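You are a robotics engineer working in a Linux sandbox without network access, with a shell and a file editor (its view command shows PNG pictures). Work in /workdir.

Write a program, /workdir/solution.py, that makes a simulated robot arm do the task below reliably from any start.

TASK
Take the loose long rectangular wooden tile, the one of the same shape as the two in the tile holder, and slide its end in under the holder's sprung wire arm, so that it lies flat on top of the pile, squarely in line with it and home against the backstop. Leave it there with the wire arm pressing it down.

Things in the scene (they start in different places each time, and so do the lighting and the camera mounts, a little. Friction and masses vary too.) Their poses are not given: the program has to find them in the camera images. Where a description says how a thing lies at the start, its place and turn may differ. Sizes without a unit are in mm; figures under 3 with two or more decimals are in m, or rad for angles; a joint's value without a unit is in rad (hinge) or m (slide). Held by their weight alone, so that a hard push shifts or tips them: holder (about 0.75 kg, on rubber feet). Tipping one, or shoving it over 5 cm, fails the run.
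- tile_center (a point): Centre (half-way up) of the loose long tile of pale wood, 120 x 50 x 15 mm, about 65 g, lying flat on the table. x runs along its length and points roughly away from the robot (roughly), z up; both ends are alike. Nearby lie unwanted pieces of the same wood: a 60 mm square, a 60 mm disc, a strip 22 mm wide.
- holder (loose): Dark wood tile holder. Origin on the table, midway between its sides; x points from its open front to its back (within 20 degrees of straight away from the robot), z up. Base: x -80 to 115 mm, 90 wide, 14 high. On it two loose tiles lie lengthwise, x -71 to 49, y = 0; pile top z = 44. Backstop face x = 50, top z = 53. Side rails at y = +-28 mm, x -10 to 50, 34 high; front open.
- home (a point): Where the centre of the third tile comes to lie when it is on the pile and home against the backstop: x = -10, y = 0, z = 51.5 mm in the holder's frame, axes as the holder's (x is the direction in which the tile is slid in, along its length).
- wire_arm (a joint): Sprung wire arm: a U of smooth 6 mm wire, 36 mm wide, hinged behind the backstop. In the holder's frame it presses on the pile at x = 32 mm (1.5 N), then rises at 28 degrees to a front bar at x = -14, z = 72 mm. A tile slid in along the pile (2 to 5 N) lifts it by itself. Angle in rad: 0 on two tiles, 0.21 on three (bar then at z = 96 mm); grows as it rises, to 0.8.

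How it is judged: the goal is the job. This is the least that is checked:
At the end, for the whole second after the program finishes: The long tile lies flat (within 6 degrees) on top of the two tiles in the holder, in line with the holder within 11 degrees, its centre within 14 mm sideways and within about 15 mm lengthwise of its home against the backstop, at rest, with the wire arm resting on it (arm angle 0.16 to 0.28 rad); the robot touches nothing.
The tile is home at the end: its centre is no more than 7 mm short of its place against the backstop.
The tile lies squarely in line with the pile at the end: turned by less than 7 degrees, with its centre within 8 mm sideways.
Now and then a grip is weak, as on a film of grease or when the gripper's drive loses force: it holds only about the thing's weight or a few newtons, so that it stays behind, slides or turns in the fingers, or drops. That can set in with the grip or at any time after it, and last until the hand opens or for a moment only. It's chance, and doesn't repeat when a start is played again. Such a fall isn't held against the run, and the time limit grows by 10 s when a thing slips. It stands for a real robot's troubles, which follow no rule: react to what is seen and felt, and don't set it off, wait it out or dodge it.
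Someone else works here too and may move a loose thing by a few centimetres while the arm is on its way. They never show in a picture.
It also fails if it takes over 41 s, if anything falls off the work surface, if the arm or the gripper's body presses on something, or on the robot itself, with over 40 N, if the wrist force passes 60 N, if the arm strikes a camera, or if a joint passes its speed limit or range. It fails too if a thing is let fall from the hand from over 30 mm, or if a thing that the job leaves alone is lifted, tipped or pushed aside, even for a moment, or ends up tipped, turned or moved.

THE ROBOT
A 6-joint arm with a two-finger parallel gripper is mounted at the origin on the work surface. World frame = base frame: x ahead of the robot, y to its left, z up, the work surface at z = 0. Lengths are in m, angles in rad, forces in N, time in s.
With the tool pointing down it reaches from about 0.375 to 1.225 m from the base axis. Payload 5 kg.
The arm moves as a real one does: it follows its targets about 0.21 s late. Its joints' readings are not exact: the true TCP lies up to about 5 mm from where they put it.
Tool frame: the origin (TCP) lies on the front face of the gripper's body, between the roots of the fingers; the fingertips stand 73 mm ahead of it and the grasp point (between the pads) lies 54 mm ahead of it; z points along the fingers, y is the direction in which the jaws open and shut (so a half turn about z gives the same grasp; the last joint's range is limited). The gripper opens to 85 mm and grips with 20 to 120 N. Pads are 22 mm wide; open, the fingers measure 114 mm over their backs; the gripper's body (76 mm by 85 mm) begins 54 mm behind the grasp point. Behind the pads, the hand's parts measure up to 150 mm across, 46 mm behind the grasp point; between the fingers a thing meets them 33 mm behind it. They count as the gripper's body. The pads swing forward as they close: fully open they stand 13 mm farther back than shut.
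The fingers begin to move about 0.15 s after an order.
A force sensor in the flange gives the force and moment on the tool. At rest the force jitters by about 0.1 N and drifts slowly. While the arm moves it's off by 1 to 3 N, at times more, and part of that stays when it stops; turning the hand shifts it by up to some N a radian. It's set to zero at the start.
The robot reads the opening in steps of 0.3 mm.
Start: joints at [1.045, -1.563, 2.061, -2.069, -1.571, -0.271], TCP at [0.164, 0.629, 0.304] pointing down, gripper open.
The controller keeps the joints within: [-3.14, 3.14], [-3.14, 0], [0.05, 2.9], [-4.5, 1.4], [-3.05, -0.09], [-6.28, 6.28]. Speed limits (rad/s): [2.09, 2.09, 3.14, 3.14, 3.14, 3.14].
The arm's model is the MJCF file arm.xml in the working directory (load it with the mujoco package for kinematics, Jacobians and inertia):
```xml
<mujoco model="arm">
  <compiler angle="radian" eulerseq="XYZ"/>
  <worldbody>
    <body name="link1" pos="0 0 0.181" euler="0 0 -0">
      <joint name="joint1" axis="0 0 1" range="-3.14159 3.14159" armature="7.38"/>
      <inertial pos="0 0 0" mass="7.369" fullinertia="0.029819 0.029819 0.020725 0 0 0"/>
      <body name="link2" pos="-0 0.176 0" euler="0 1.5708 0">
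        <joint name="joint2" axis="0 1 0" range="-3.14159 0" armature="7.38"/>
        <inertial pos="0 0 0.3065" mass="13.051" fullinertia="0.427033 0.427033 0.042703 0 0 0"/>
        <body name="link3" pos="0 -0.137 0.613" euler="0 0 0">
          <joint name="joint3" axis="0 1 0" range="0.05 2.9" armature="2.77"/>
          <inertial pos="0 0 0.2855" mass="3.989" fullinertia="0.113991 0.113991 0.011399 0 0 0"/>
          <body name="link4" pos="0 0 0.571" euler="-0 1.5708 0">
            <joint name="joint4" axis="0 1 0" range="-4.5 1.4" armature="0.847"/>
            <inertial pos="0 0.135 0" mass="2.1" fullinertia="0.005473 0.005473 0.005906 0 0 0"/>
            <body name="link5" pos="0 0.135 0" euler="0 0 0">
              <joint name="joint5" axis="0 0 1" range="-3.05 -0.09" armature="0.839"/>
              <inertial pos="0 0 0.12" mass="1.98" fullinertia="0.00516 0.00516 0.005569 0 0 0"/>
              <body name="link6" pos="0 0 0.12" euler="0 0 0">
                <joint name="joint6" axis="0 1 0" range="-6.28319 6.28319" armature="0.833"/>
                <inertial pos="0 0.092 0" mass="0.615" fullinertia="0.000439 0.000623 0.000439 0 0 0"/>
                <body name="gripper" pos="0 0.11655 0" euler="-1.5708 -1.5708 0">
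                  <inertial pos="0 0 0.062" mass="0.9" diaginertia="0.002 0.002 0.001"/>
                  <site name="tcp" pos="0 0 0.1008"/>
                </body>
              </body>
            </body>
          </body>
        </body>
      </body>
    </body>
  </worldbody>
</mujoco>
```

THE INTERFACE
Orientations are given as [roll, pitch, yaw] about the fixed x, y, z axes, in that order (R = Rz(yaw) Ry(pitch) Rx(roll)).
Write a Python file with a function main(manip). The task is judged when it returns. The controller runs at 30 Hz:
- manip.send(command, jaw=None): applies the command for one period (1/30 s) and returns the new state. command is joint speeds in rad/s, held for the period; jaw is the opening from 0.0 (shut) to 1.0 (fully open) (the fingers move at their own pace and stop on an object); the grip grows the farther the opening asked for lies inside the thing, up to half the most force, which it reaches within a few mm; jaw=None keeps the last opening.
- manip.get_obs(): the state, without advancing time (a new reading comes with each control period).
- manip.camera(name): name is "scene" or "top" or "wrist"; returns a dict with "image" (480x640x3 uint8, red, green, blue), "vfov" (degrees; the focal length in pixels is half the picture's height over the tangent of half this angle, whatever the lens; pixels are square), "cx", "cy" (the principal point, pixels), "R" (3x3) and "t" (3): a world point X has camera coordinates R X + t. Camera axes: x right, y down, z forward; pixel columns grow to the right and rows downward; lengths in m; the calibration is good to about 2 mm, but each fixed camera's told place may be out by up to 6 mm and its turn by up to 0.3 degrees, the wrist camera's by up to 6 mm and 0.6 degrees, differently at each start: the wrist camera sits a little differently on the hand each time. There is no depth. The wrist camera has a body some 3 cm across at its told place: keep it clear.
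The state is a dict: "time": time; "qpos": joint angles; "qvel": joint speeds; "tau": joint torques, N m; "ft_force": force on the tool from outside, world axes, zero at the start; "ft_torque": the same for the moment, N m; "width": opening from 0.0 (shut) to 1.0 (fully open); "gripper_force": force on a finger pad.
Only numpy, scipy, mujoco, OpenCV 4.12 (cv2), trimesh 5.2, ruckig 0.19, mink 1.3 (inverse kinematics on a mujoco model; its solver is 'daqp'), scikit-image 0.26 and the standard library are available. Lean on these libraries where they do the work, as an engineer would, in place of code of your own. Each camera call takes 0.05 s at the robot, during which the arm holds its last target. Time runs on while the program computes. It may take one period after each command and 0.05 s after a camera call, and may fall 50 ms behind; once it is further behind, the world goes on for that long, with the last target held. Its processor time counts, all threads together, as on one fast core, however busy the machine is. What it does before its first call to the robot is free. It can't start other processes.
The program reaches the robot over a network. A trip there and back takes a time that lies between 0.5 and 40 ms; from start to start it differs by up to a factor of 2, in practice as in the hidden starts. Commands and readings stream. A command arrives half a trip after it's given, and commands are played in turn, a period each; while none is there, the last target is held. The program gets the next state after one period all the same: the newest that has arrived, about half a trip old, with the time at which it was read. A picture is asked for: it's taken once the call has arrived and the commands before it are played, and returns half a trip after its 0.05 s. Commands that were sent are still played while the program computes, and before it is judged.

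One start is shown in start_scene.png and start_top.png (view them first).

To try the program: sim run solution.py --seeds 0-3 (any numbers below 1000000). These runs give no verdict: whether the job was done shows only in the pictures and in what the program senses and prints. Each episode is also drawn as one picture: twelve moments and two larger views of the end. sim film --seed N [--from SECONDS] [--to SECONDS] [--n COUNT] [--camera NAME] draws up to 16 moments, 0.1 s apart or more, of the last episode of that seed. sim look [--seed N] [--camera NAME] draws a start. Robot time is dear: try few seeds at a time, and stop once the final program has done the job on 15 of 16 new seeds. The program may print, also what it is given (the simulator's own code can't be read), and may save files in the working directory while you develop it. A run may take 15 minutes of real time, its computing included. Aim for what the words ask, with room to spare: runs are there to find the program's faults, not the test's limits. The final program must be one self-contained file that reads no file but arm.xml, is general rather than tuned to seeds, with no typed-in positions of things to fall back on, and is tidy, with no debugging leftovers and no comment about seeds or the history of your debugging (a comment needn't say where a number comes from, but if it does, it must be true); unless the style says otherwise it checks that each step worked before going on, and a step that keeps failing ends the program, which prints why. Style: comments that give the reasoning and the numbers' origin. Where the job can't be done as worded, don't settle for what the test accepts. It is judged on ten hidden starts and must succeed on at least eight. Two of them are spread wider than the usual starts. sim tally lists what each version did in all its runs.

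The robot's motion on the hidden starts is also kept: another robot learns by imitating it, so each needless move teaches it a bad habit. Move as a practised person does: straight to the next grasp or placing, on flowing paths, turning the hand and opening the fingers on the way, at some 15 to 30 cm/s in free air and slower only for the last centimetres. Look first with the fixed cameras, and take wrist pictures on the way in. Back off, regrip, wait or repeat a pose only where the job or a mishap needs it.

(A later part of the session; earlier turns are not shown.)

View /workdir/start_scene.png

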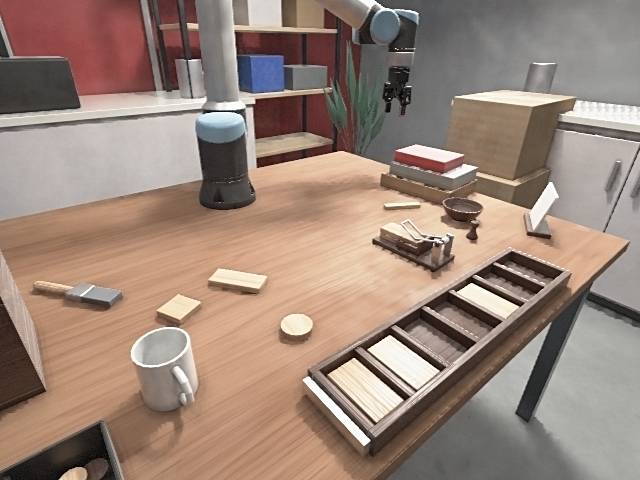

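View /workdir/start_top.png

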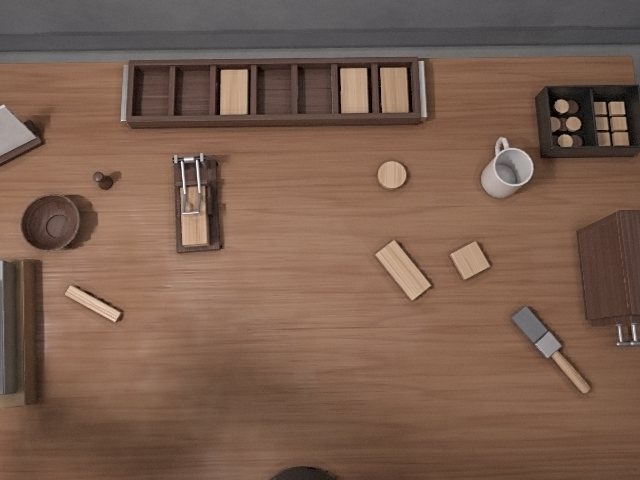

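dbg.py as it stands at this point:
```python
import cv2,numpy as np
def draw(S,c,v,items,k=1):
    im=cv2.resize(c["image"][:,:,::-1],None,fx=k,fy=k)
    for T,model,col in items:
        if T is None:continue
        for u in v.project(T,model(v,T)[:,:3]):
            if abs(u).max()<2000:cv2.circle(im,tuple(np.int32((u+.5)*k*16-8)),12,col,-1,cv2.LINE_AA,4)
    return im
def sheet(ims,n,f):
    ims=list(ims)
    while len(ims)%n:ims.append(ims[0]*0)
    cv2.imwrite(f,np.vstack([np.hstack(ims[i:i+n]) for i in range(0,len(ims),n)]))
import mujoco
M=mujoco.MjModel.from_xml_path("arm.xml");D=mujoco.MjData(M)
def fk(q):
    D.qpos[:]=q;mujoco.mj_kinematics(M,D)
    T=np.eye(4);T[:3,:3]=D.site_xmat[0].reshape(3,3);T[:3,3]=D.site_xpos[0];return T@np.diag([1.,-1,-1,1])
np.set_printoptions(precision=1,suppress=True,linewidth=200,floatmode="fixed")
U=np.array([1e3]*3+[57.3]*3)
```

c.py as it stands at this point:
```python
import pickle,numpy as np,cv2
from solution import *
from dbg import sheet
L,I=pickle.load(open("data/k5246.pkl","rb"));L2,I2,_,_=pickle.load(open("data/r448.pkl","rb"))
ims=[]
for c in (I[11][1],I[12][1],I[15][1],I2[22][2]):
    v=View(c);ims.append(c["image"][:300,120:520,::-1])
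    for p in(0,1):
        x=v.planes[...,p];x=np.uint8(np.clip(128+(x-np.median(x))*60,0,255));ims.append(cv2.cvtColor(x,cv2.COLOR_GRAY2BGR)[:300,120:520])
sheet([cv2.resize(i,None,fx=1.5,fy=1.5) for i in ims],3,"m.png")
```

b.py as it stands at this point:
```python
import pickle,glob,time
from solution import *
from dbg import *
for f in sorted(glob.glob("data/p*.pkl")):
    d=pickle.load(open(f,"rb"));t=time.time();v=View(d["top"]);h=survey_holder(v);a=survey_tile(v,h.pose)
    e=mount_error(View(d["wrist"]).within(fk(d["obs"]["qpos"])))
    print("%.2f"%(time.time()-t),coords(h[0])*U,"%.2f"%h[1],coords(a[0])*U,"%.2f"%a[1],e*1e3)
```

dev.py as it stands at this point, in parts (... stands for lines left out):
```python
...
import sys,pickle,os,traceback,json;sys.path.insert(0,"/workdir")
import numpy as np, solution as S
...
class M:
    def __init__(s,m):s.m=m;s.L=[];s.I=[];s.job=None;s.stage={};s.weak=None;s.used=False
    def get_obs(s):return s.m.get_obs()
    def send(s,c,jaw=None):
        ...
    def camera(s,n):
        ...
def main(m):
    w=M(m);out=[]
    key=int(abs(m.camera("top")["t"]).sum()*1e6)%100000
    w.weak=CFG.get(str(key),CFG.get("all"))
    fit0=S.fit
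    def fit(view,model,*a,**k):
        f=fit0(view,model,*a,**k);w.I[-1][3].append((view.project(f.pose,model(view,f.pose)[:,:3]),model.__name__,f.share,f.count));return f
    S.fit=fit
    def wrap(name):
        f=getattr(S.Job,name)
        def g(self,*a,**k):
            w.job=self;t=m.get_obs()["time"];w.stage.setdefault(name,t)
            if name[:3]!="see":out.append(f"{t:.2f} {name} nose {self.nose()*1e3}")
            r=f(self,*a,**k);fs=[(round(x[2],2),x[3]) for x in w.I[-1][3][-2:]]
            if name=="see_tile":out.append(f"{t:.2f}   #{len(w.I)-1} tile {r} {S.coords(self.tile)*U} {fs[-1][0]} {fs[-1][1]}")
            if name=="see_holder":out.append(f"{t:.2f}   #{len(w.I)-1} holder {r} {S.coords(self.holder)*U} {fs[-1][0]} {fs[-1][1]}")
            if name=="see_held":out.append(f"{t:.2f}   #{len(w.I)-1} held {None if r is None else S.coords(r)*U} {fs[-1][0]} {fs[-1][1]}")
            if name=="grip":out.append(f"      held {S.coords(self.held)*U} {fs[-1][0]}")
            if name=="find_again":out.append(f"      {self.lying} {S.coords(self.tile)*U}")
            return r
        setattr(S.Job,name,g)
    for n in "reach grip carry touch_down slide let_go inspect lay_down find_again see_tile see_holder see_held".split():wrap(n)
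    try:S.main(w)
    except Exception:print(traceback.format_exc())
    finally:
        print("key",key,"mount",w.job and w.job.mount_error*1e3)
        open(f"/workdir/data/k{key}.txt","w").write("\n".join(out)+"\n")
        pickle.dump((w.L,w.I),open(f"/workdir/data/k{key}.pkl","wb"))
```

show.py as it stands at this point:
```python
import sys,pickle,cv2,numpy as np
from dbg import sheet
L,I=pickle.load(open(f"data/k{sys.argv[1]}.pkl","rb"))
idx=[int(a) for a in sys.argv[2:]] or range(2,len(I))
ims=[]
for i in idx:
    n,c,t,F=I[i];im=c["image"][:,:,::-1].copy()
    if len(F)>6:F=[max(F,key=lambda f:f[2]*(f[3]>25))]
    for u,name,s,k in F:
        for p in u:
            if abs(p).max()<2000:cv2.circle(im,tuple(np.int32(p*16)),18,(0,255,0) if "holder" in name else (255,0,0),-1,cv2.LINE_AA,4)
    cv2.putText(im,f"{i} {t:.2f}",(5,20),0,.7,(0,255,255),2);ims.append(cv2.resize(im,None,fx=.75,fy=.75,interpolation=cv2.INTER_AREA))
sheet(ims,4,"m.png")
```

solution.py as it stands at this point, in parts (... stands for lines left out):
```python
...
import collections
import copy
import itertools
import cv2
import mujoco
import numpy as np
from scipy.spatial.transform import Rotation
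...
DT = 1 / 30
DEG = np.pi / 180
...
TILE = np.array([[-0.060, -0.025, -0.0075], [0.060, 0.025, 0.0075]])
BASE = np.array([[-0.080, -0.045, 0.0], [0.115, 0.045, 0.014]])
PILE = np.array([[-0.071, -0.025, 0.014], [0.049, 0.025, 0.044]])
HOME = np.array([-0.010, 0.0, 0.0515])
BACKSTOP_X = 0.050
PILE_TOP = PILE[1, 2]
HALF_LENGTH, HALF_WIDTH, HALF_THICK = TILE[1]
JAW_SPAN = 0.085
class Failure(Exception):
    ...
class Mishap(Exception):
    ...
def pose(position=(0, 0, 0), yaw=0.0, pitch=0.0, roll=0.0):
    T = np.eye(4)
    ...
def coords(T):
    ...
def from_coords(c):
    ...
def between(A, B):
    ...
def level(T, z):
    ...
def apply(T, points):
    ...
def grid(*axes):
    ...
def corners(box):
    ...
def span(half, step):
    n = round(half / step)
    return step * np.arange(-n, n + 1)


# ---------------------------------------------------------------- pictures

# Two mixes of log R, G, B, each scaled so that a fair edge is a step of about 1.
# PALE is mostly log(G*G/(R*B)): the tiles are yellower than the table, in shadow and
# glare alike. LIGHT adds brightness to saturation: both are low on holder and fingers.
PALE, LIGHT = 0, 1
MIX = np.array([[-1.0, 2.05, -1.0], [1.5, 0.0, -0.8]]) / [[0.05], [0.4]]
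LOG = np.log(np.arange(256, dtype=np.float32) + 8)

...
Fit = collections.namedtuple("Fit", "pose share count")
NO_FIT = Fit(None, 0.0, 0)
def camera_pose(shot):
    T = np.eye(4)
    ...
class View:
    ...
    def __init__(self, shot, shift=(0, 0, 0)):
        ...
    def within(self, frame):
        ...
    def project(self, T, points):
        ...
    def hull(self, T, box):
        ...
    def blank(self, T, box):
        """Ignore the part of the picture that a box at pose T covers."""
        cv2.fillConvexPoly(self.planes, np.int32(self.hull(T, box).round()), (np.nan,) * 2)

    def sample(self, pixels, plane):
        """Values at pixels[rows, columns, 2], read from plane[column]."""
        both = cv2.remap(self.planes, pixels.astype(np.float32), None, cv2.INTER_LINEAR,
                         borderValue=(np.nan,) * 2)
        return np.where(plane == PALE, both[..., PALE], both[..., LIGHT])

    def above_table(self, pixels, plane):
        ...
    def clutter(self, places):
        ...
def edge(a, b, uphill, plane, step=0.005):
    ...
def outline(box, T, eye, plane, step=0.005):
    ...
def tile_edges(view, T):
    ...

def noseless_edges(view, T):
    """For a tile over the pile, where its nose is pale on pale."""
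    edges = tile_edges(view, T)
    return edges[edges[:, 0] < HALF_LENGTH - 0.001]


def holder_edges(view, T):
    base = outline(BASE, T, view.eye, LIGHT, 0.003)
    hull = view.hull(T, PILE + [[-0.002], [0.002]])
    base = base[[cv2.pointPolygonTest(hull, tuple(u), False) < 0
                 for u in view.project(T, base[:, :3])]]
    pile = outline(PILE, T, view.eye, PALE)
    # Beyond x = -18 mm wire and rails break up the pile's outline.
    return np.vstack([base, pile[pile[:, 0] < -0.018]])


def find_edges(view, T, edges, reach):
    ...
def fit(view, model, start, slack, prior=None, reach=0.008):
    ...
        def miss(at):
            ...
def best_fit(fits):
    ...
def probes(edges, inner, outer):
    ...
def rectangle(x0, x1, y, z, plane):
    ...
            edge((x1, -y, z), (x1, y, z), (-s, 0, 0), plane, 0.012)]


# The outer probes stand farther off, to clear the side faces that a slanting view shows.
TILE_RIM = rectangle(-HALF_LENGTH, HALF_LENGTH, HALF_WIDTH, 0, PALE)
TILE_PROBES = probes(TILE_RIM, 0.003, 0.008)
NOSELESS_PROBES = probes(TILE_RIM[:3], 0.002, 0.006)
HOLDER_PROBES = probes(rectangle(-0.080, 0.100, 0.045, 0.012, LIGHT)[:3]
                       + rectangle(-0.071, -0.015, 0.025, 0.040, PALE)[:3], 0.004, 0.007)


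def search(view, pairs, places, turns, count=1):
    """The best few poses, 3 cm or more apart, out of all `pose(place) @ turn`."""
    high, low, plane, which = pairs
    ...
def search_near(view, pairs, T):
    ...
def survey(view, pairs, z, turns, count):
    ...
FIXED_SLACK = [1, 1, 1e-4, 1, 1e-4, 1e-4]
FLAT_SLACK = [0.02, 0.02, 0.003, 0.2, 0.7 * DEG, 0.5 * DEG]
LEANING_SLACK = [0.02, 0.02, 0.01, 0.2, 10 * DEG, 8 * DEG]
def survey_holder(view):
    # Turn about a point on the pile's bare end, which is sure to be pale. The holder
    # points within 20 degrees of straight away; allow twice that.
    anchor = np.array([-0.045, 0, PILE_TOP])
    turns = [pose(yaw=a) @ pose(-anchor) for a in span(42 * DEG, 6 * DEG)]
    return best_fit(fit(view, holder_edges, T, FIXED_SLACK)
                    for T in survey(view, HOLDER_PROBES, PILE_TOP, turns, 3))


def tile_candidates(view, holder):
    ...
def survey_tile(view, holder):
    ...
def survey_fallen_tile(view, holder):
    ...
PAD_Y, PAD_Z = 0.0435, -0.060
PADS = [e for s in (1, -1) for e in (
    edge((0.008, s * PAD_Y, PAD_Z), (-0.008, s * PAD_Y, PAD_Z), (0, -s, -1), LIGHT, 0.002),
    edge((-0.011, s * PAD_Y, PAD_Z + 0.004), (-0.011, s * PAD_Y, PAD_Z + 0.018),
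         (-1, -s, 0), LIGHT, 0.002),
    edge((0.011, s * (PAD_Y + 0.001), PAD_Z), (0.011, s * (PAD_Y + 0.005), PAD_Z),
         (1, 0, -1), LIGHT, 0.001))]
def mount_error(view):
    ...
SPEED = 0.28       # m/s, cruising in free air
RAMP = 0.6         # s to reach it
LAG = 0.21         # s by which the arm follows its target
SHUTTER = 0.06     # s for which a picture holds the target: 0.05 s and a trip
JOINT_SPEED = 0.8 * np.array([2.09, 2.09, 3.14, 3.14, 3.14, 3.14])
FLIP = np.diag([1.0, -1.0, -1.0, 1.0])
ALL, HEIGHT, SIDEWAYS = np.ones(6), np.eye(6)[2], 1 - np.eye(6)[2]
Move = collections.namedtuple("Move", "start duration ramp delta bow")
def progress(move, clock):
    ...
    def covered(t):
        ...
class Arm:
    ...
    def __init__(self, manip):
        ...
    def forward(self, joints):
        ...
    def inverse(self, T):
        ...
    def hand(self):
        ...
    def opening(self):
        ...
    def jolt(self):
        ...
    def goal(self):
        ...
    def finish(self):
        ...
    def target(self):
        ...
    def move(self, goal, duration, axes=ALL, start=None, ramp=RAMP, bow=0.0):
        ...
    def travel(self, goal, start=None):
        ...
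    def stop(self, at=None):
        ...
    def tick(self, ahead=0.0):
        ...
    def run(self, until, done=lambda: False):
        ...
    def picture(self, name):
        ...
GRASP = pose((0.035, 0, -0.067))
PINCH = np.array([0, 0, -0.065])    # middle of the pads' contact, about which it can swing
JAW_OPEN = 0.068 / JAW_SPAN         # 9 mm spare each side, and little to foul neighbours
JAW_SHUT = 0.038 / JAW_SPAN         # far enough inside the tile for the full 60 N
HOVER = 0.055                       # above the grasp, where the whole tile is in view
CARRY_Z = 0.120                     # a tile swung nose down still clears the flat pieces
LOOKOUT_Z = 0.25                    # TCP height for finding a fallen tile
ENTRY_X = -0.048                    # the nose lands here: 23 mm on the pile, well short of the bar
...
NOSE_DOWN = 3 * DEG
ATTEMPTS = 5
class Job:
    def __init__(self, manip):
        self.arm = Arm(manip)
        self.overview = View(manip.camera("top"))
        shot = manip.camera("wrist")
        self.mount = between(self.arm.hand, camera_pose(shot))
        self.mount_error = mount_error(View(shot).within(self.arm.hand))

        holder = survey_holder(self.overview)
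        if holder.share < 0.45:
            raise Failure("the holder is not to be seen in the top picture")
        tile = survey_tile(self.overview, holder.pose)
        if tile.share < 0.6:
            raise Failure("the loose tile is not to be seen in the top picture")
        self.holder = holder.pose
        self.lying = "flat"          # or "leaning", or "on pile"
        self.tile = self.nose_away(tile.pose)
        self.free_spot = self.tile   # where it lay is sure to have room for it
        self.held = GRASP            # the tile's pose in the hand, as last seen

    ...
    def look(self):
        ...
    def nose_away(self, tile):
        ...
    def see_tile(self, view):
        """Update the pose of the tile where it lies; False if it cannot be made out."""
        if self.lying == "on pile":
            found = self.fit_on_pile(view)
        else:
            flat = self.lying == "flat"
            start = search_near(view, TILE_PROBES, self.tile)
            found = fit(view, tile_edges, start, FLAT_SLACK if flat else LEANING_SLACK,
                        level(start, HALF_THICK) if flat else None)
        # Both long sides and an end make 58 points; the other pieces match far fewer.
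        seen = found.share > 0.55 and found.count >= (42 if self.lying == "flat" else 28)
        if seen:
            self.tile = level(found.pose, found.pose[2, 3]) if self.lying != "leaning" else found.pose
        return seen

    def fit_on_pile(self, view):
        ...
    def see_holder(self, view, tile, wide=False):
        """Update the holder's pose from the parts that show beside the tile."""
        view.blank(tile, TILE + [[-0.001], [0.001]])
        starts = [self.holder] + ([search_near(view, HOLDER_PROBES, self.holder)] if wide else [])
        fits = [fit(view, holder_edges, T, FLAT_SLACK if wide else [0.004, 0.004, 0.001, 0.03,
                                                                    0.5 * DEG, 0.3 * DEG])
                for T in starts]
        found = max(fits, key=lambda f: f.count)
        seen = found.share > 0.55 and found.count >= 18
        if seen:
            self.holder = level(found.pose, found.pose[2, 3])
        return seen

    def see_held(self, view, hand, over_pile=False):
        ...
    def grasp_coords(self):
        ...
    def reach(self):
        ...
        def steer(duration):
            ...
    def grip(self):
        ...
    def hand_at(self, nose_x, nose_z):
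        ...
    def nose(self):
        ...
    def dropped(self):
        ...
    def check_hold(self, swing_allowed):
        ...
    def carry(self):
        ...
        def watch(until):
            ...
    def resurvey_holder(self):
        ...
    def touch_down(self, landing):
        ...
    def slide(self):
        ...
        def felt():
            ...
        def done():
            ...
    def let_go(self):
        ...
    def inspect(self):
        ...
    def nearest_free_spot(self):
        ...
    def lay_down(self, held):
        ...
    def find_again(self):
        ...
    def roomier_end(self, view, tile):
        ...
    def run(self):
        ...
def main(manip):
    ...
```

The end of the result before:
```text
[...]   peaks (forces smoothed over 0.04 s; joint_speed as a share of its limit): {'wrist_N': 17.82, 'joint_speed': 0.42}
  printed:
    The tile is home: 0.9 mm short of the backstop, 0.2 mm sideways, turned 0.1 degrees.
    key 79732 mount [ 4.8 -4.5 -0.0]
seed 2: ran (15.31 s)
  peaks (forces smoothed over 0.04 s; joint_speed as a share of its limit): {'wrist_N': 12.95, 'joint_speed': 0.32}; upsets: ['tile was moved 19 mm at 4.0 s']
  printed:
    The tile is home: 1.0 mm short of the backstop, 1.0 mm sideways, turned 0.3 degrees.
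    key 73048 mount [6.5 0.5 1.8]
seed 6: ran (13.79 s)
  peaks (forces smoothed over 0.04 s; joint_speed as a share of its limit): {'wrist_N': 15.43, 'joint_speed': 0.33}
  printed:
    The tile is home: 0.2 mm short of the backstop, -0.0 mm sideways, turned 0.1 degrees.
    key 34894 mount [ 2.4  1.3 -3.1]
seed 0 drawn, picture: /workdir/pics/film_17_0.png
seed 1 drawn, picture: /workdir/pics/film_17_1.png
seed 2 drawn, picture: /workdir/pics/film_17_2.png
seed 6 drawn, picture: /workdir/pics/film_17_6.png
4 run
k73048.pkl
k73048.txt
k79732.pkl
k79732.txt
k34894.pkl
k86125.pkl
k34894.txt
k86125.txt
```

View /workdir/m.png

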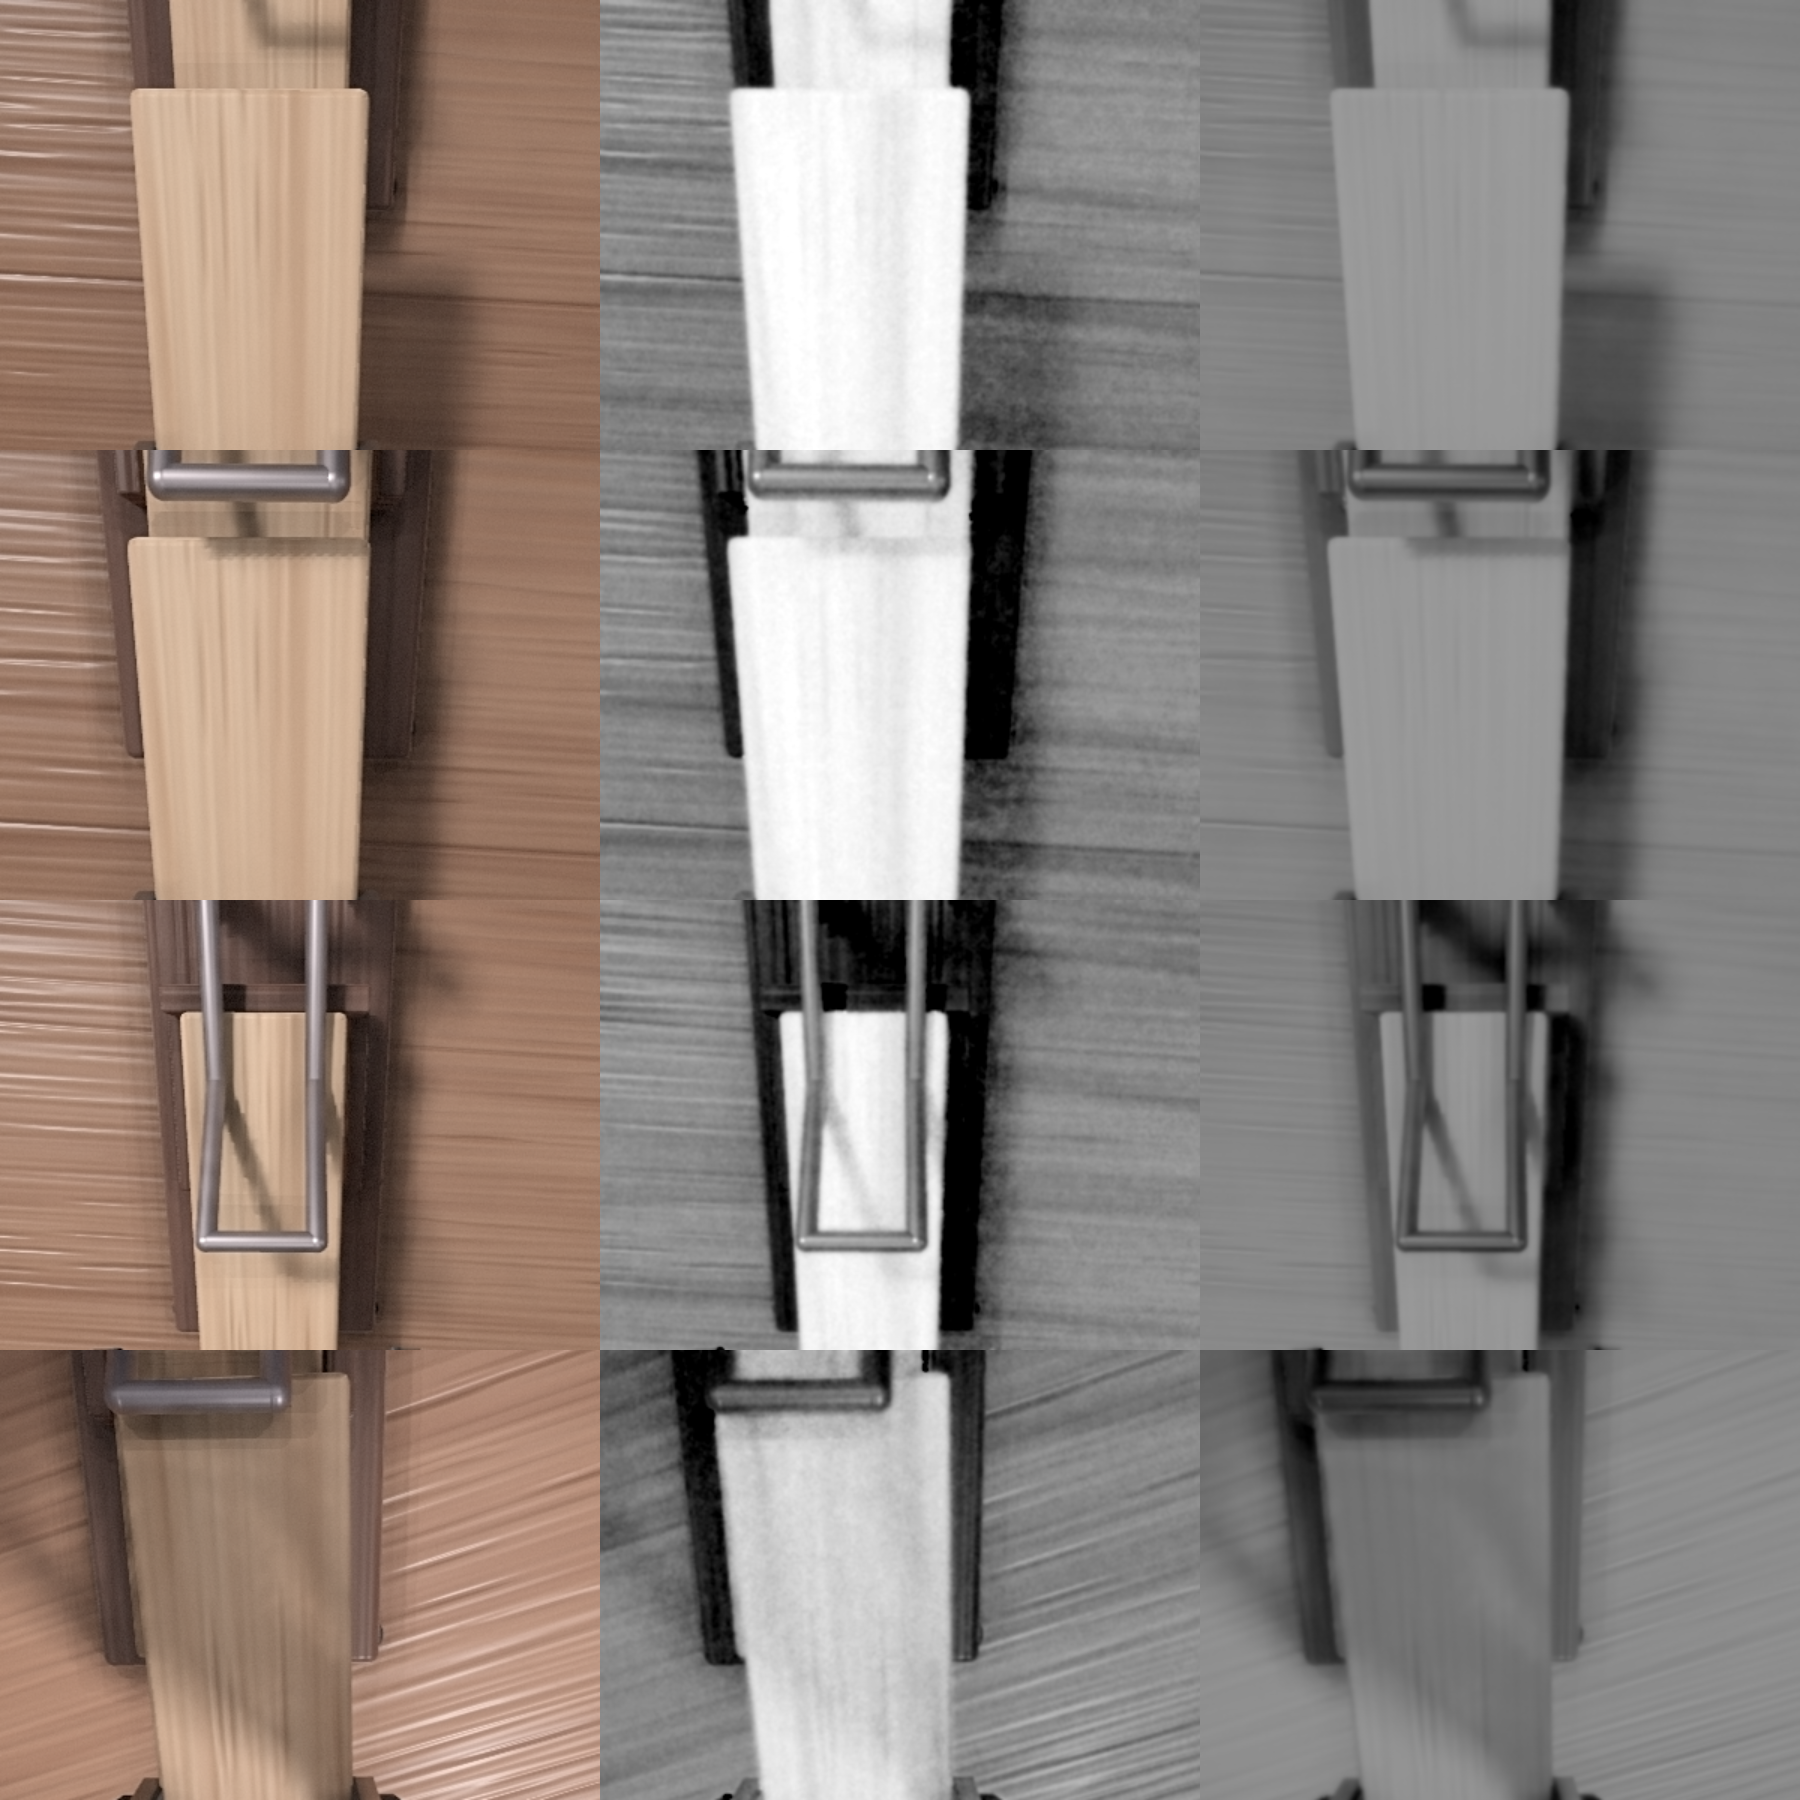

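```bash
cd /workdir; for k in 86125 79732 73048 34894; do echo == $k; cat data/k$k.txt; done
cat > c.py <<'E'
import pickle,numpy as np,cv2,glob,re
import solution as S
from solution import *
from dbg import *
shots=[]
for f in sorted(glob.glob("data/k*.pkl")):
    L,I=pickle.load(open(f,"rb"));txt=open(f[:-3]+"txt").read()
    for n,c,t,F in I:
        for u,name,s,k in F[-1:]:
            if name=="holder_edges" and s>.55 and n=="wrist":shots.append((f,c,u,[x for x in F if x[1]!="holder_edges"]))
print(len(shots))
# steps across the base's long edges, per log channel
rows=[];noise=[]
for f,c,u,oth in shots:
    l=cv2.GaussianBlur(cv2.LUT(c["image"],LOG),(5,5),.9);l=cv2.blur(l,(1,5))
    d=np.diff(u,axis=0);hull=cv2.convexHull(np.float32(oth[-1][0]));mid=u[:,0].mean()
    for p,t in zip(u[:190],d):
        if abs(t[1])>3*abs(t[0]) and 5<p[1]<270 and 20<p[0]<620 and cv2.pointPolygonTest(hull,tuple(p),True)<-14:
            s=int(np.sign(p[0]-mid));x,y=np.int32(p.round())
            rows.append(l[y,x+3*s]-l[y,x-3*s]);noise.append(l[y,min(639,x+10*s)]-l[y,x+4*s])
rows=np.array(rows);noise=np.array(noise);print(len(rows))
res=[]
for r in np.arange(-1,1.6,.1):
  for lum in (0,.05,.1,.15,.2,.3,.5,.7):
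    w=np.array([r,1-r+lum,-1]);a=rows@w;n=noise@w
    res.append(((a>np.abs(n)*1.5).mean(),np.percentile(a,10)/n.std(),r,lum,np.percentile(a,10),np.median(a),n.std()))
np.set_printoptions(precision=3);print(np.array(sorted(res,key=lambda x:-x[1])[:10]));print(np.array(sorted(res)[-6:]))
w=np.array([1.5,0,-.8]);print(np.percentile(rows@w,10)/(noise@w).std(),(rows@w>1.5*abs(noise@w)).mean())
E
python c.py
```

```text
== 86125
0.23 reach nose [-544.9  503.6  229.5]
3.26   #2 tile True [ 586.1 -150.3    4.4  -26.9    0.0    0.0] 0.94 48
3.73   #3 tile True [ 585.4 -149.7    7.6  -26.9    0.0    0.0] 1.0 74
4.15   #4 tile True [ 585.2 -150.2    8.0  -27.0    0.0    0.0] 1.0 68
4.82 grip nose [ 183.1 -189.3    2.1]
      held [ 35.1  -0.3 -67.6   0.2   0.3  -0.0] 1.0
5.38 carry nose [ 183.6 -189.6   -0.0]
5.97   #6 held [ 35.1  -0.4 -68.0   0.4   0.9  -0.0] 0.98 47
6.79   #7 held [ 34.6   0.4 -68.4  -0.4   1.0  -0.0] 0.83 40
6.79   #7 holder True [527.4  59.2   3.5 -18.4   0.0   0.0] 0.45 41
7.28   #8 held [ 35.1   0.6 -68.0  -0.6   0.8  -0.0] 0.72 28
7.28   #8 holder True [528.6  63.9  -0.2 -19.1   0.0   0.0] 1.0 73
7.97   #9 held [ 34.6   0.2 -68.1  -0.5   0.2  -0.0] 0.74 28
7.97   #9 holder True [529.5  64.2   0.2 -18.4   0.0   0.0] 0.51 28
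7.97 touch_down nose [-48.6  -1.0  83.6]
8.64 slide nose [-48.1  -0.0  43.4]
9.53   #10 held [ 34.4  -0.2 -67.4  -0.0  -1.4  -0.0] 0.82 31
9.53   #10 holder True [530.2  63.2  -0.3 -18.7   0.0   0.0] 1.0 64
10.06   #11 held [ 34.3  -0.4 -67.3   0.2  -1.4  -0.0] 1.0 38
10.06   #11 holder True [530.2  62.9  -0.8 -18.9   0.0   0.0] 1.0 86
10.36   #12 held [ 34.3  -0.4 -67.3   0.1  -1.4  -0.0] 0.92 35
10.36   #12 holder True [530.2  62.8  -0.9 -18.9   0.0   0.0] 1.0 85
11.12 let_go nose [49.3 -0.0 43.6]
11.36 inspect nose [50.3 -0.0 43.5]
12.25   #13 tile True [520.7  66.4  51.5 -18.7   0.0   0.0] 0.98 57
12.25   #13 holder True [531.2  62.8  -0.6 -18.9   0.0   0.0] 0.95 115
12.25   #13 tile True [520.8  66.3  51.7 -18.7   0.0   0.0] 1.0 58
12.25   #13 holder True [531.3  62.8  -0.5 -18.8   0.0   0.0] 0.95 115
== 79732
0.16 reach nose [-215.0  497.1  229.4]
3.33   #2 tile True [ 395.3 -248.8    6.6    1.7    0.0    0.0] 1.0 68
3.78   #3 tile True [ 394.8 -247.6    6.3    1.6    0.0    0.0] 0.97 61
4.21   #4 tile True [ 394.3 -246.9    8.6    1.7    0.0    0.0] 1.0 68
4.88 grip nose [-252.5 -504.5    2.7]
      held [ 35.3  -0.1 -67.9   0.0   0.3   0.0] 1.0
5.39 carry nose [-252.1 -505.2    0.5]
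5.98   #6 held [ 35.4  -0.1 -68.2   0.1   0.7   0.0] 1.0 48
6.60   #7 held [ 35.3   0.1 -68.4  -0.0   0.8   0.0] 1.0 48
7.12   #8 held [ 35.2   0.1 -68.4  -0.0   0.7   0.0] 0.9 43
7.61   #9 held [ 35.1   0.1 -68.7  -0.0   0.8   0.0] 0.94 45
8.10   #10 held [ 35.2   0.2 -68.6  -0.1   0.9   0.0] 0.88 42
8.10   #10 holder True [551.2 306.8  -0.5  18.2   0.0   0.0] 0.71 51
8.82   #11 held [ 35.0   0.0 -68.5  -0.1   0.4   0.0] 1.0 38
8.82   #11 holder True [549.9 306.7  -0.3  18.1   0.0   0.0] 0.47 26
8.82 touch_down nose [-47.4  -0.2  84.6]
9.45 slide nose [-47.9  -0.1  44.2]
10.34   #12 held [ 34.9  -0.1 -67.9   0.1  -0.9   0.0] 1.0 38
10.34   #12 holder True [552.0 307.5  -1.3  18.3   0.0   0.0] 0.89 58
10.86   #13 held [ 34.8  -0.2 -67.6  -0.1  -1.3   0.0] 0.97 37
10.86   #13 holder True [551.6 307.4  -1.8  18.3   0.0   0.0] 0.99 87
11.15   #14 held [ 34.7  -0.3 -67.5  -0.0  -1.5   0.0] 0.87 33
11.15   #14 holder True [551.6 307.4  -1.9  18.3   0.0   0.0] 0.91 80
11.98 let_go nose [50.5 -0.0 44.9]
12.22 inspect nose [51.5 -0.0 44.8]
13.10   #15 tile True [542.5 304.5  50.7  18.3   0.0   0.0] 0.93 54
13.10   #15 holder True [553.0 307.8  -1.6  18.3   0.0   0.0] 0.93 115
13.10   #15 tile True [542.7 304.6  50.9  18.3   0.0   0.0] 0.93 54
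13.10   #15 holder True [553.1 307.8  -1.5  18.3   0.0   0.0] 0.93 114
== 73048
0.17 reach nose [-540.6  579.9  229.4]
3.87   #2 tile True [ 540.9 -357.2    8.0    9.6    0.0    0.0] 1.0 66
4.33   #3 tile True [ 557.4 -364.2    8.9    9.5    0.0    0.0] 1.0 74
4.79   #4 tile True [ 557.6 -362.9    8.9    9.6    0.0    0.0] 0.9 61
5.22   #5 tile True [ 557.6 -362.8    8.8    9.6    0.0    0.0] 0.96 65
5.88 grip nose [ 176.7 -327.1    3.0]
      held [ 35.0   0.0 -67.7   0.3  -0.2   0.1] 0.98
6.44 carry nose [ 177.0 -327.0    1.2]
7.04   #7 held [ 35.0   0.1 -67.9   0.1  -0.4   0.1] 1.0 48
7.87   #8 held [ 35.0   0.4 -68.5   0.1   0.2   0.0] 1.0 48
8.36   #9 held [ 35.0   0.4 -68.3   0.0   0.4   0.0] 0.92 44
8.36   #9 holder False [540.6  11.0   0.0 -16.6   0.0  -0.0] 0.21 20
8.89   #10 held [ 35.0   0.4 -68.4   0.0   0.4   0.0] 0.84 32
8.89   #10 holder True [537.2  12.1  -3.7 -15.9   0.0   0.0] 0.72 46
9.58   #11 held [ 34.8   0.4 -68.3  -0.1  -0.1   0.0] 0.97 37
9.58   #11 holder True [538.6   9.8  -2.0 -16.4   0.0   0.0] 0.32 19
9.58 touch_down nose [-49.5   0.9  82.7]
10.02 slide nose [-48.9   0.4  47.3]
10.92   #12 held [ 34.9   0.1 -67.5   0.1  -1.0   0.1] 1.0 38
10.92   #12 holder True [538.5  10.2  -2.7 -16.1   0.0   0.0] 0.66 43
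11.44   #13 held [ 34.8   0.0 -67.2   0.2  -1.5   0.1] 1.0 38
11.44   #13 holder True [538.0  10.7  -2.6 -16.1   0.0   0.0] 0.96 85
11.73   #14 held [ 34.9   0.0 -67.2   0.2  -1.4   0.1] 0.87 33
11.73   #14 holder True [538.0  10.7  -2.5 -16.1   0.0   0.0] 0.95 84
12.63 let_go nose [51.2  0.0 46.8]
12.87 inspect nose [52.2 -0.0 46.7]
13.77   #15 tile True [528.7  13.6  49.9 -15.9   0.0   0.0] 0.64 37
13.77   #15 holder True [538.9   9.7  -2.8 -16.1   0.0   0.0] 0.85 104
13.77   #15 tile True [528.5  13.7  49.4 -15.8   0.0   0.0] 0.64 37
13.77   #15 holder True [538.9   9.7  -3.0 -16.1   0.0   0.0] 0.85 105
== 34894
0.16 reach nose [-473.3  588.6  229.5]
3.32   #2 tile True [ 560.4 -194.7    8.0    3.6    0.0    0.0] 0.73 54
3.77   #3 tile True [ 560.4 -195.6    6.3    3.4    0.0    0.0] 0.92 68
4.19   #4 tile True [ 560.2 -195.0    8.2    3.5    0.0    0.0] 1.0 68
4.86 grip nose [  35.3 -283.5    2.2]
      held [ 35.4  -0.1 -67.3   0.1   0.3   0.0] 1.0
5.38 carry nose [  36.1 -283.7    0.5]
5.96   #6 held [ 35.4  -0.2 -67.7   0.3   0.9  -0.0] 0.88 42
6.35   #7 held [ 35.4  -0.0 -68.1   0.1   1.2  -0.0] 0.77 37
6.83   #8 held [ 35.1  -0.2 -68.4   0.4   1.3  -0.0] 0.79 38
7.33   #9 held [ 35.5   0.2 -68.0  -0.1   1.5   0.0] 0.79 38
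7.33   #9 holder True [616.6  98.5  -1.6  -4.9   0.0   0.0] 0.84 64
8.04   #10 held [ 34.9   0.0 -68.0  -0.1   0.5   0.0] 0.95 36
8.04   #10 holder True [617.7  98.1   0.1  -4.5   0.0   0.0] 0.85 33
8.04 touch_down nose [-50.0  -0.2  80.8]
8.61 slide nose [-48.3   0.1  44.3]
9.49   #11 held [ 34.9  -0.0 -67.3  -0.1  -0.9   0.0] 0.95 36
9.49   #11 holder True [617.6  97.8  -1.1  -4.5   0.0   0.0] 0.98 61
9.98   #12 held [ 34.7  -0.0 -67.2  -0.1  -1.2   0.0] 1.0 38
9.98   #12 holder True [617.3  97.6  -1.5  -4.6   0.0   0.0] 1.0 85
10.30   #13 held [ 35.0   0.0 -67.1  -0.1  -1.0   0.0] 0.89 34
10.30   #13 holder True [617.3  97.6  -1.6  -4.6   0.0   0.0] 1.0 85
11.13 let_go nose [50.3  0.0 44.9]
11.37 inspect nose [51.3  0.0 44.9]
12.26   #14 tile True [607.7  98.4  51.1  -4.4   0.0   0.0] 0.95 55
12.26   #14 holder True [618.1  97.6  -0.8  -4.5   0.0   0.0] 0.98 119
12.26   #14 tile True [608.1  98.3  51.8  -4.4   0.0   0.0] 1.0 58
12.26   #14 holder True [618.2  97.6  -0.5  -4.5   0.0   0.0] 0.98 119
25
1551
[[ 0.984  6.977 -0.000  0.100  0.053  0.075  0.008]
 [ 0.981  6.930 -0.100  0.100  0.051  0.074  0.007]
 [ 0.975  6.673 -0.200  0.100  0.049  0.073  0.007]
 [ 0.990  6.635 -0.300  0.050  0.040  0.058  0.006]
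 [ 0.987  6.583 -0.200  0.050  0.042  0.059  0.006]
 [ 0.982  6.565  0.100  0.100  0.051  0.078  0.008]
 [ 0.967  6.491  0.100  0.150  0.061  0.091  0.009]
 [ 0.970  6.411  0.200  0.150  0.060  0.093  0.009]
 [ 0.962  6.266 -0.000  0.150  0.059  0.089  0.009]
 [ 0.974  6.227  0.300  0.150  0.059  0.095  0.009]]
[[ 0.986  4.489 -0.400  0.000  0.028  0.045  0.006]
 [ 0.987  4.365 -0.500  0.000  0.025  0.045  0.006]
 [ 0.987  6.583 -0.200  0.050  0.042  0.059  0.006]
 [ 0.988  3.850 -0.600  0.000  0.021  0.046  0.005]
 [ 0.988  6.203 -0.400  0.050  0.037  0.059  0.006]
 [ 0.990  6.635 -0.300  0.050  0.040  0.058  0.006]]
3.2157130135830356 0.8794326241134752
```

```bash
cd /workdir; python - <<'E'
import re
s=open("solution.py").read()
def rep(a,b,n=1):
    global s
    assert s.count(a)>=1,a
    s=s.replace(a,b)
rep(s[s.index("# Two mixes"):s.index("LOG = ")],'''# Three mixes of log R, G, B, each scaled so that a fair edge is a step of about 1.
# PALE, mostly log(G*G/(R*B)), sets the tiles off from the redder table, and WARM, mostly
# log(G/B), sets the table off from the holder's purplish base; being ratios, both hold
# up in shadow and glare. LIGHT is mostly brightness, for the black fingers.
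PALE, WARM, LIGHT = 0, 1, 2
MIX = np.array([[-1.0, 2.05, -1.0], [0.0, 1.1, -1.0], [1.5, 0.0, -0.8]]) / [[0.05], [0.06], [0.4]]
''')
rep("(np.nan,) * 2","(np.nan,) * 3")
rep("both = cv2.remap(self.planes, pixels.astype(np.float32), None, cv2.INTER_LINEAR,\n                         borderValue","values = cv2.remap(self.planes, pixels.astype(np.float32), None, cv2.INTER_LINEAR,\n                           borderValue")
rep("return np.where(plane == PALE, both[..., PALE], both[..., LIGHT])","return values[:, np.arange(values.shape[1]), np.int32(plane)]")
rep("outline(BASE, T, view.eye, LIGHT","outline(BASE, T, view.eye, WARM")
rep("0.012, LIGHT)","0.012, WARM)")
rep('''        fits = [fit(view, holder_edges, T, FLAT_SLACK if wide else [0.004, 0.004, 0.001, 0.03,
                                                                    0.5 * DEG, 0.3 * DEG])
                for T in starts]
        found = max(fits, key=lambda f: f.count)
''','''        slack = [0.006, 0.006, 0.001, 3 * DEG, 0.5 * DEG, 0.3 * DEG]
        found = max((fit(view, holder_edges, T, slack, level(T, self.table_z)) for T in starts),
                    key=lambda f: f.count)
''')
rep('''        self.holder = holder.pose
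        self.lying''','''        self.holder = holder.pose
        self.table_z = 0.0           # where the wrist camera finds the table
        self.lying''')
rep('''        # Both long sides and an end make 58 points; the other pieces match far fewer.
        seen = found.share > 0.55 and found.count >= (42 if self.lying == "flat" else 28)
        if seen:
            self.tile = level(found.pose, found.pose[2, 3]) if self.lying != "leaning" else found.pose
        return seen
''','''        if found.share < 0.5 or found.count < 25:
            return False
        self.tile = found.pose if self.lying == "leaning" else level(found.pose, found.pose[2, 3])
        if self.lying == "flat":
            self.table_z = self.tile[2, 3] - HALF_THICK
        return True
''')
open("solution.py","w").write(s)
d=open("dev.py").read()
d=d.replace('key=int(abs(m.camera("top")["t"]).sum()*1e6)%100000','key=getattr(m,"key",None) or int(abs(m.camera("top")["t"]).sum()*1e6)%100000')
d=d.replace('fs=[(round(x[2],2),x[3]) for x in w.I[-1][3][-2:]]','fs=[(round(x[2],2),x[3]) for x in w.I[-1][3][-2:]]')
d=d.replace('{S.coords(self.holder)*U} {fs[-1][0]} {fs[-1][1]}','{S.coords(self.holder)*U} {[x for x,y in zip(fs,w.I[-1][3][-2:]) if "hold" in y[1]]}')
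open("dev.py","w").write(d)
E
cat > replay.py <<'E'
import sys,pickle,dev,time
L,I=pickle.load(open(f"data/k{sys.argv[1]}.pkl","rb"))
class R:
    key="R";i=0;j=0
    def get_obs(s):return L[max(0,s.i-1)][0]
    def send(s,c,jaw=None):s.i=min(len(L),s.i+1);return s.get_obs()
    def camera(s,n):
        s.j+=1;t=I[s.j-1][2];s.i=sum(o["time"]<=t for o,_,_ in L);return I[s.j-1][1]
dev.CFG.clear();dev.main(R())
print(open("data/kR.txt").read())
E
python b.py; for k in 5246 86125 79732 73048 34894; do python replay.py $k 2>&1| grep -E "holder|home|tile|rror"; echo; done; python replay.py 73048 >/dev/null; python show.py R 9 10 11 12 13 14 15
```

View /workdir/m.png

```text
0.32 [543.2 313.6  -0.0  17.8  -0.0  -0.0] 0.83 [ 385.1 -236.2    7.5    1.3    0.0    0.0] 1.00 [ 4.7 -4.5 -0.0]
0.30 [565.9  86.6   0.0   2.9  -0.0  -0.0] 0.81 [ 553.9 -229.6    7.5   40.5    0.0   -0.0] 1.00 [ 1.9 -0.3 -1.8]
0.19 [543.2  11.5   0.0 -16.4  -0.0  -0.0] 0.88 [ 542.3 -353.9    7.5    9.4    0.0    0.0] 1.00 [6.5 0.5 1.8]
0.23 [532.3  64.6  -0.0 -18.9  -0.0   0.0] 0.69 [ 586.2 -149.9    7.5  -27.4    0.0    0.0] 1.00 [ 4.1  1.3 -1.0]
0.30 [648.4 140.3  -0.0  -8.0  -0.0  -0.0] 0.67 [ 586.0 -165.1    7.5   29.0    0.0    0.0] 1.00 [-1.8  0.8  4.2]
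0.30 [611.5  95.0  -0.0  -5.2  -0.0   0.0] 0.76 [ 553.6 -197.0    7.5    2.4    0.0   -0.0] 0.99 [ 2.5  1.2 -3.2]
0.26 [623.2 110.1  -0.0 -16.7  -0.0   0.0] 0.71 [ 450.0 -381.6    7.5  -30.6    0.0    0.0] 0.96 [ 0.0 -0.5  5.7]
0.27 [598.3 245.2  -0.0 -10.3  -0.0  -0.0] 0.72 [485.8 -78.7   7.5  -7.3   0.0   0.0] 1.00 [ 1.1 -2.2 -0.5]
0.43 [563.1 223.1   0.0  12.1  -0.0  -0.0] 0.67 [ 420.1 -148.5    7.5    4.7    0.0    0.0] 0.97 [ 3.5 -2.5 -0.3]
0.29 [585.8 130.4  -0.0  11.1  -0.0  -0.0] 0.68 [ 566.3 -248.7    7.5   21.4    0.0   -0.0] 1.00 [ 0.7  1.7 -0.3]
Trying again: the tile slipped in the fingers.
    if not self.see_tile(self.look()[0]):
IndexError: list index out of range
3.57   #2 tile True [ 547.5 -205.9    5.9   41.3    0.0    0.0] 0.66 27
4.02   #3 tile True [ 544.8 -201.4    8.8   41.3    0.0    0.0] 1.0 68
4.61   #4 tile True [ 544.9 -201.7    8.4   41.3    0.0    0.0] 1.0 68
10.78   #13 tile True [516.9  89.7  53.0   3.7   0.0   0.0] 1.0 38
11.10   #14 tile True [536.7  91.1  53.0   3.5   0.0   0.0] 0.9 35
13.16   #15 tile True [559.4  91.9  52.7   3.6   0.0   0.0] 0.98 57

The tile is home: 1.1 mm short of the backstop, -0.0 mm sideways, turned -0.5 degrees.
3.20   #2 tile True [ 586.0 -150.3    4.4  -26.9    0.0    0.0] 0.94 48
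3.66   #3 tile True [ 585.4 -149.7    7.6  -26.9    0.0    0.0] 1.0 74
4.09   #4 tile True [ 585.2 -150.2    7.9  -27.0    0.0    0.0] 1.0 68
6.73   #7 holder False [532.3  64.6  -0.0 -19.0  -0.0   0.0] [(np.float64(0.49), 49), (np.float64(0.35), 33)]
7.22   #8 holder True [529.0  63.6   0.4 -18.6   0.0   0.0] [(np.float64(0.85), 61), (np.float64(0.85), 56)]
7.92   #9 holder True [530.9  63.3   0.8 -19.0   0.0   0.0] [(np.float64(0.98), 40), (np.float64(0.92), 37)]
9.47   #10 holder True [531.1  62.8   0.4 -18.9   0.0   0.0] [(np.float64(0.97), 62)]
10.00   #11 holder True [531.2  62.5   0.4 -18.8   0.0   0.0] [(np.float64(0.92), 80)]
10.29   #12 holder True [531.1  62.4   0.4 -18.8   0.0   0.0] [(np.float64(0.97), 83)]
12.19   #13 tile True [521.2  66.1  52.4 -18.7   0.0   0.0] 1.0 58
12.19   #13 holder True [531.2  62.9  -0.7 -18.2   0.0   0.0] [(np.float64(0.78), 94)]
12.19   #13 tile True [520.8  66.3  51.7 -18.7   0.0   0.0] 1.0 58
12.19   #13 holder True [531.3  62.9  -0.7 -18.2   0.0   0.0] [(np.float64(0.79), 95)]

The tile is home: 0.5 mm short of the backstop, 0.4 mm sideways, turned -0.1 degrees.
3.27   #2 tile True [ 395.3 -248.8    6.6    1.7    0.0    0.0] 1.0 68
3.73   #3 tile True [ 394.8 -247.6    6.3    1.6    0.0    0.0] 0.97 61
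4.15   #4 tile True [ 394.3 -246.9    8.6    1.7    0.0    0.0] 1.0 68
8.04   #10 holder True [551.1 307.8   0.6  19.3   0.0   0.0] [(np.float64(0.7), 37), (np.float64(0.94), 77)]
8.77   #11 holder True [551.9 307.2   0.9  18.2   0.0   0.0] [(np.float64(1.0), 45), (np.float64(1.0), 45)]
10.28   #12 holder True [552.5 307.5   0.0  18.5   0.0   0.0] [(np.float64(0.97), 64)]
10.81   #13 holder True [552.5 307.4  -0.2  18.4   0.0   0.0] [(np.float64(0.98), 85)]
11.09   #14 holder True [552.5 307.4  -0.3  18.5   0.0   0.0] [(np.float64(0.9), 77)]
13.05   #15 tile True [543.3 304.8  52.1  18.3   0.0   0.0] 0.97 56
13.05   #15 holder True [553.7 307.8   0.3  18.4   0.0   0.0] [(np.float64(0.94), 114)]
13.05   #15 tile True [543.6 304.8  52.5  18.3   0.0   0.0] 0.97 56
13.05   #15 holder True [553.7 307.8   0.3  18.4   0.0   0.0] [(np.float64(0.94), 114)]

The tile is home: 1.1 mm short of the backstop, -0.1 mm sideways, turned -0.0 degrees.
3.80   #2 tile True [ 540.9 -357.2    8.0    9.6    0.0    0.0] 1.0 66
4.27   #3 tile True [ 557.4 -364.2    8.9    9.5    0.0    0.0] 1.0 74
4.72   #4 tile True [ 557.6 -363.0    8.8    9.6    0.0    0.0] 0.9 61
5.16   #5 tile True [ 557.6 -362.9    8.8    9.6    0.0    0.0] 0.96 65
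8.30   #9 holder False [543.1  11.3   0.0 -16.5  -0.0  -0.0] [(np.float64(0.51), 47), (np.float64(0.51), 47)]
8.82   #10 holder True [537.7  10.2   0.7 -16.3   0.0   0.0] [(np.float64(0.81), 54), (np.float64(0.67), 44)]
9.53   #11 holder True [540.0   9.6   1.1 -16.3   0.0   0.0] [(np.float64(1.0), 47), (np.float64(0.26), 14)]
10.85   #12 holder True [539.2  10.0   0.3 -16.3   0.0   0.0] [(np.float64(0.97), 64)]
11.38   #13 holder True [538.8  10.3   0.0 -16.2   0.0   0.0] [(np.float64(0.98), 87)]
11.68   #14 holder True [538.8  10.3  -0.0 -16.2   0.0   0.0] [(np.float64(1.0), 88)]
13.70   #15 tile True [530.1  12.7  52.4 -16.0   0.0   0.0] 0.81 47
13.70   #15 holder True [541.3   9.3   1.1 -16.2   0.0   0.0] [(np.float64(0.98), 118)]
13.70   #15 tile True [530.6  12.2  53.5 -16.2   0.0   0.0] 1.0 58
13.70   #15 holder True [541.4   9.2   1.1 -16.2   0.0   0.0] [(np.float64(0.98), 118)]

The tile is home: 0.4 mm short of the backstop, -0.2 mm sideways, turned 0.2 degrees.
3.26   #2 tile True [ 560.4 -194.7    8.0    3.6    0.0    0.0] 0.73 54
3.72   #3 tile True [ 560.3 -195.6    6.3    3.4    0.0    0.0] 0.92 68
4.13   #4 tile True [ 560.1 -195.0    8.2    3.5    0.0    0.0] 1.0 68
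7.27   #9 holder True [616.4  98.3   0.3  -4.4   0.0   0.0] [(np.float64(0.89), 68), (np.float64(0.89), 68)]
7.99   #10 holder True [617.9  97.5   0.5  -5.5   0.0   0.0] [(np.float64(0.97), 38), (np.float64(0.92), 36)]
9.44   #11 holder True [617.7  97.7  -0.1  -4.6   0.0   0.0] [(np.float64(0.89), 54)]
9.93   #12 holder True [617.4  97.6  -0.2  -4.5   0.0   0.0] [(np.float64(0.93), 79)]
10.25   #13 holder True [617.5  97.5  -0.3  -4.5   0.0   0.0] [(np.float64(0.86), 71)]
12.20   #14 tile True [608.3  98.3  52.2  -4.4   0.0   0.0] 1.0 58
12.20   #14 holder True [618.5  97.6  -0.6  -4.6   0.0   0.0] [(np.float64(0.98), 117)]
12.20   #14 tile True [608.1  98.3  51.9  -4.4   0.0   0.0] 1.0 58
12.20   #14 holder True [618.5  97.6  -0.6  -4.6   0.0   0.0] [(np.float64(0.98), 117)]
```

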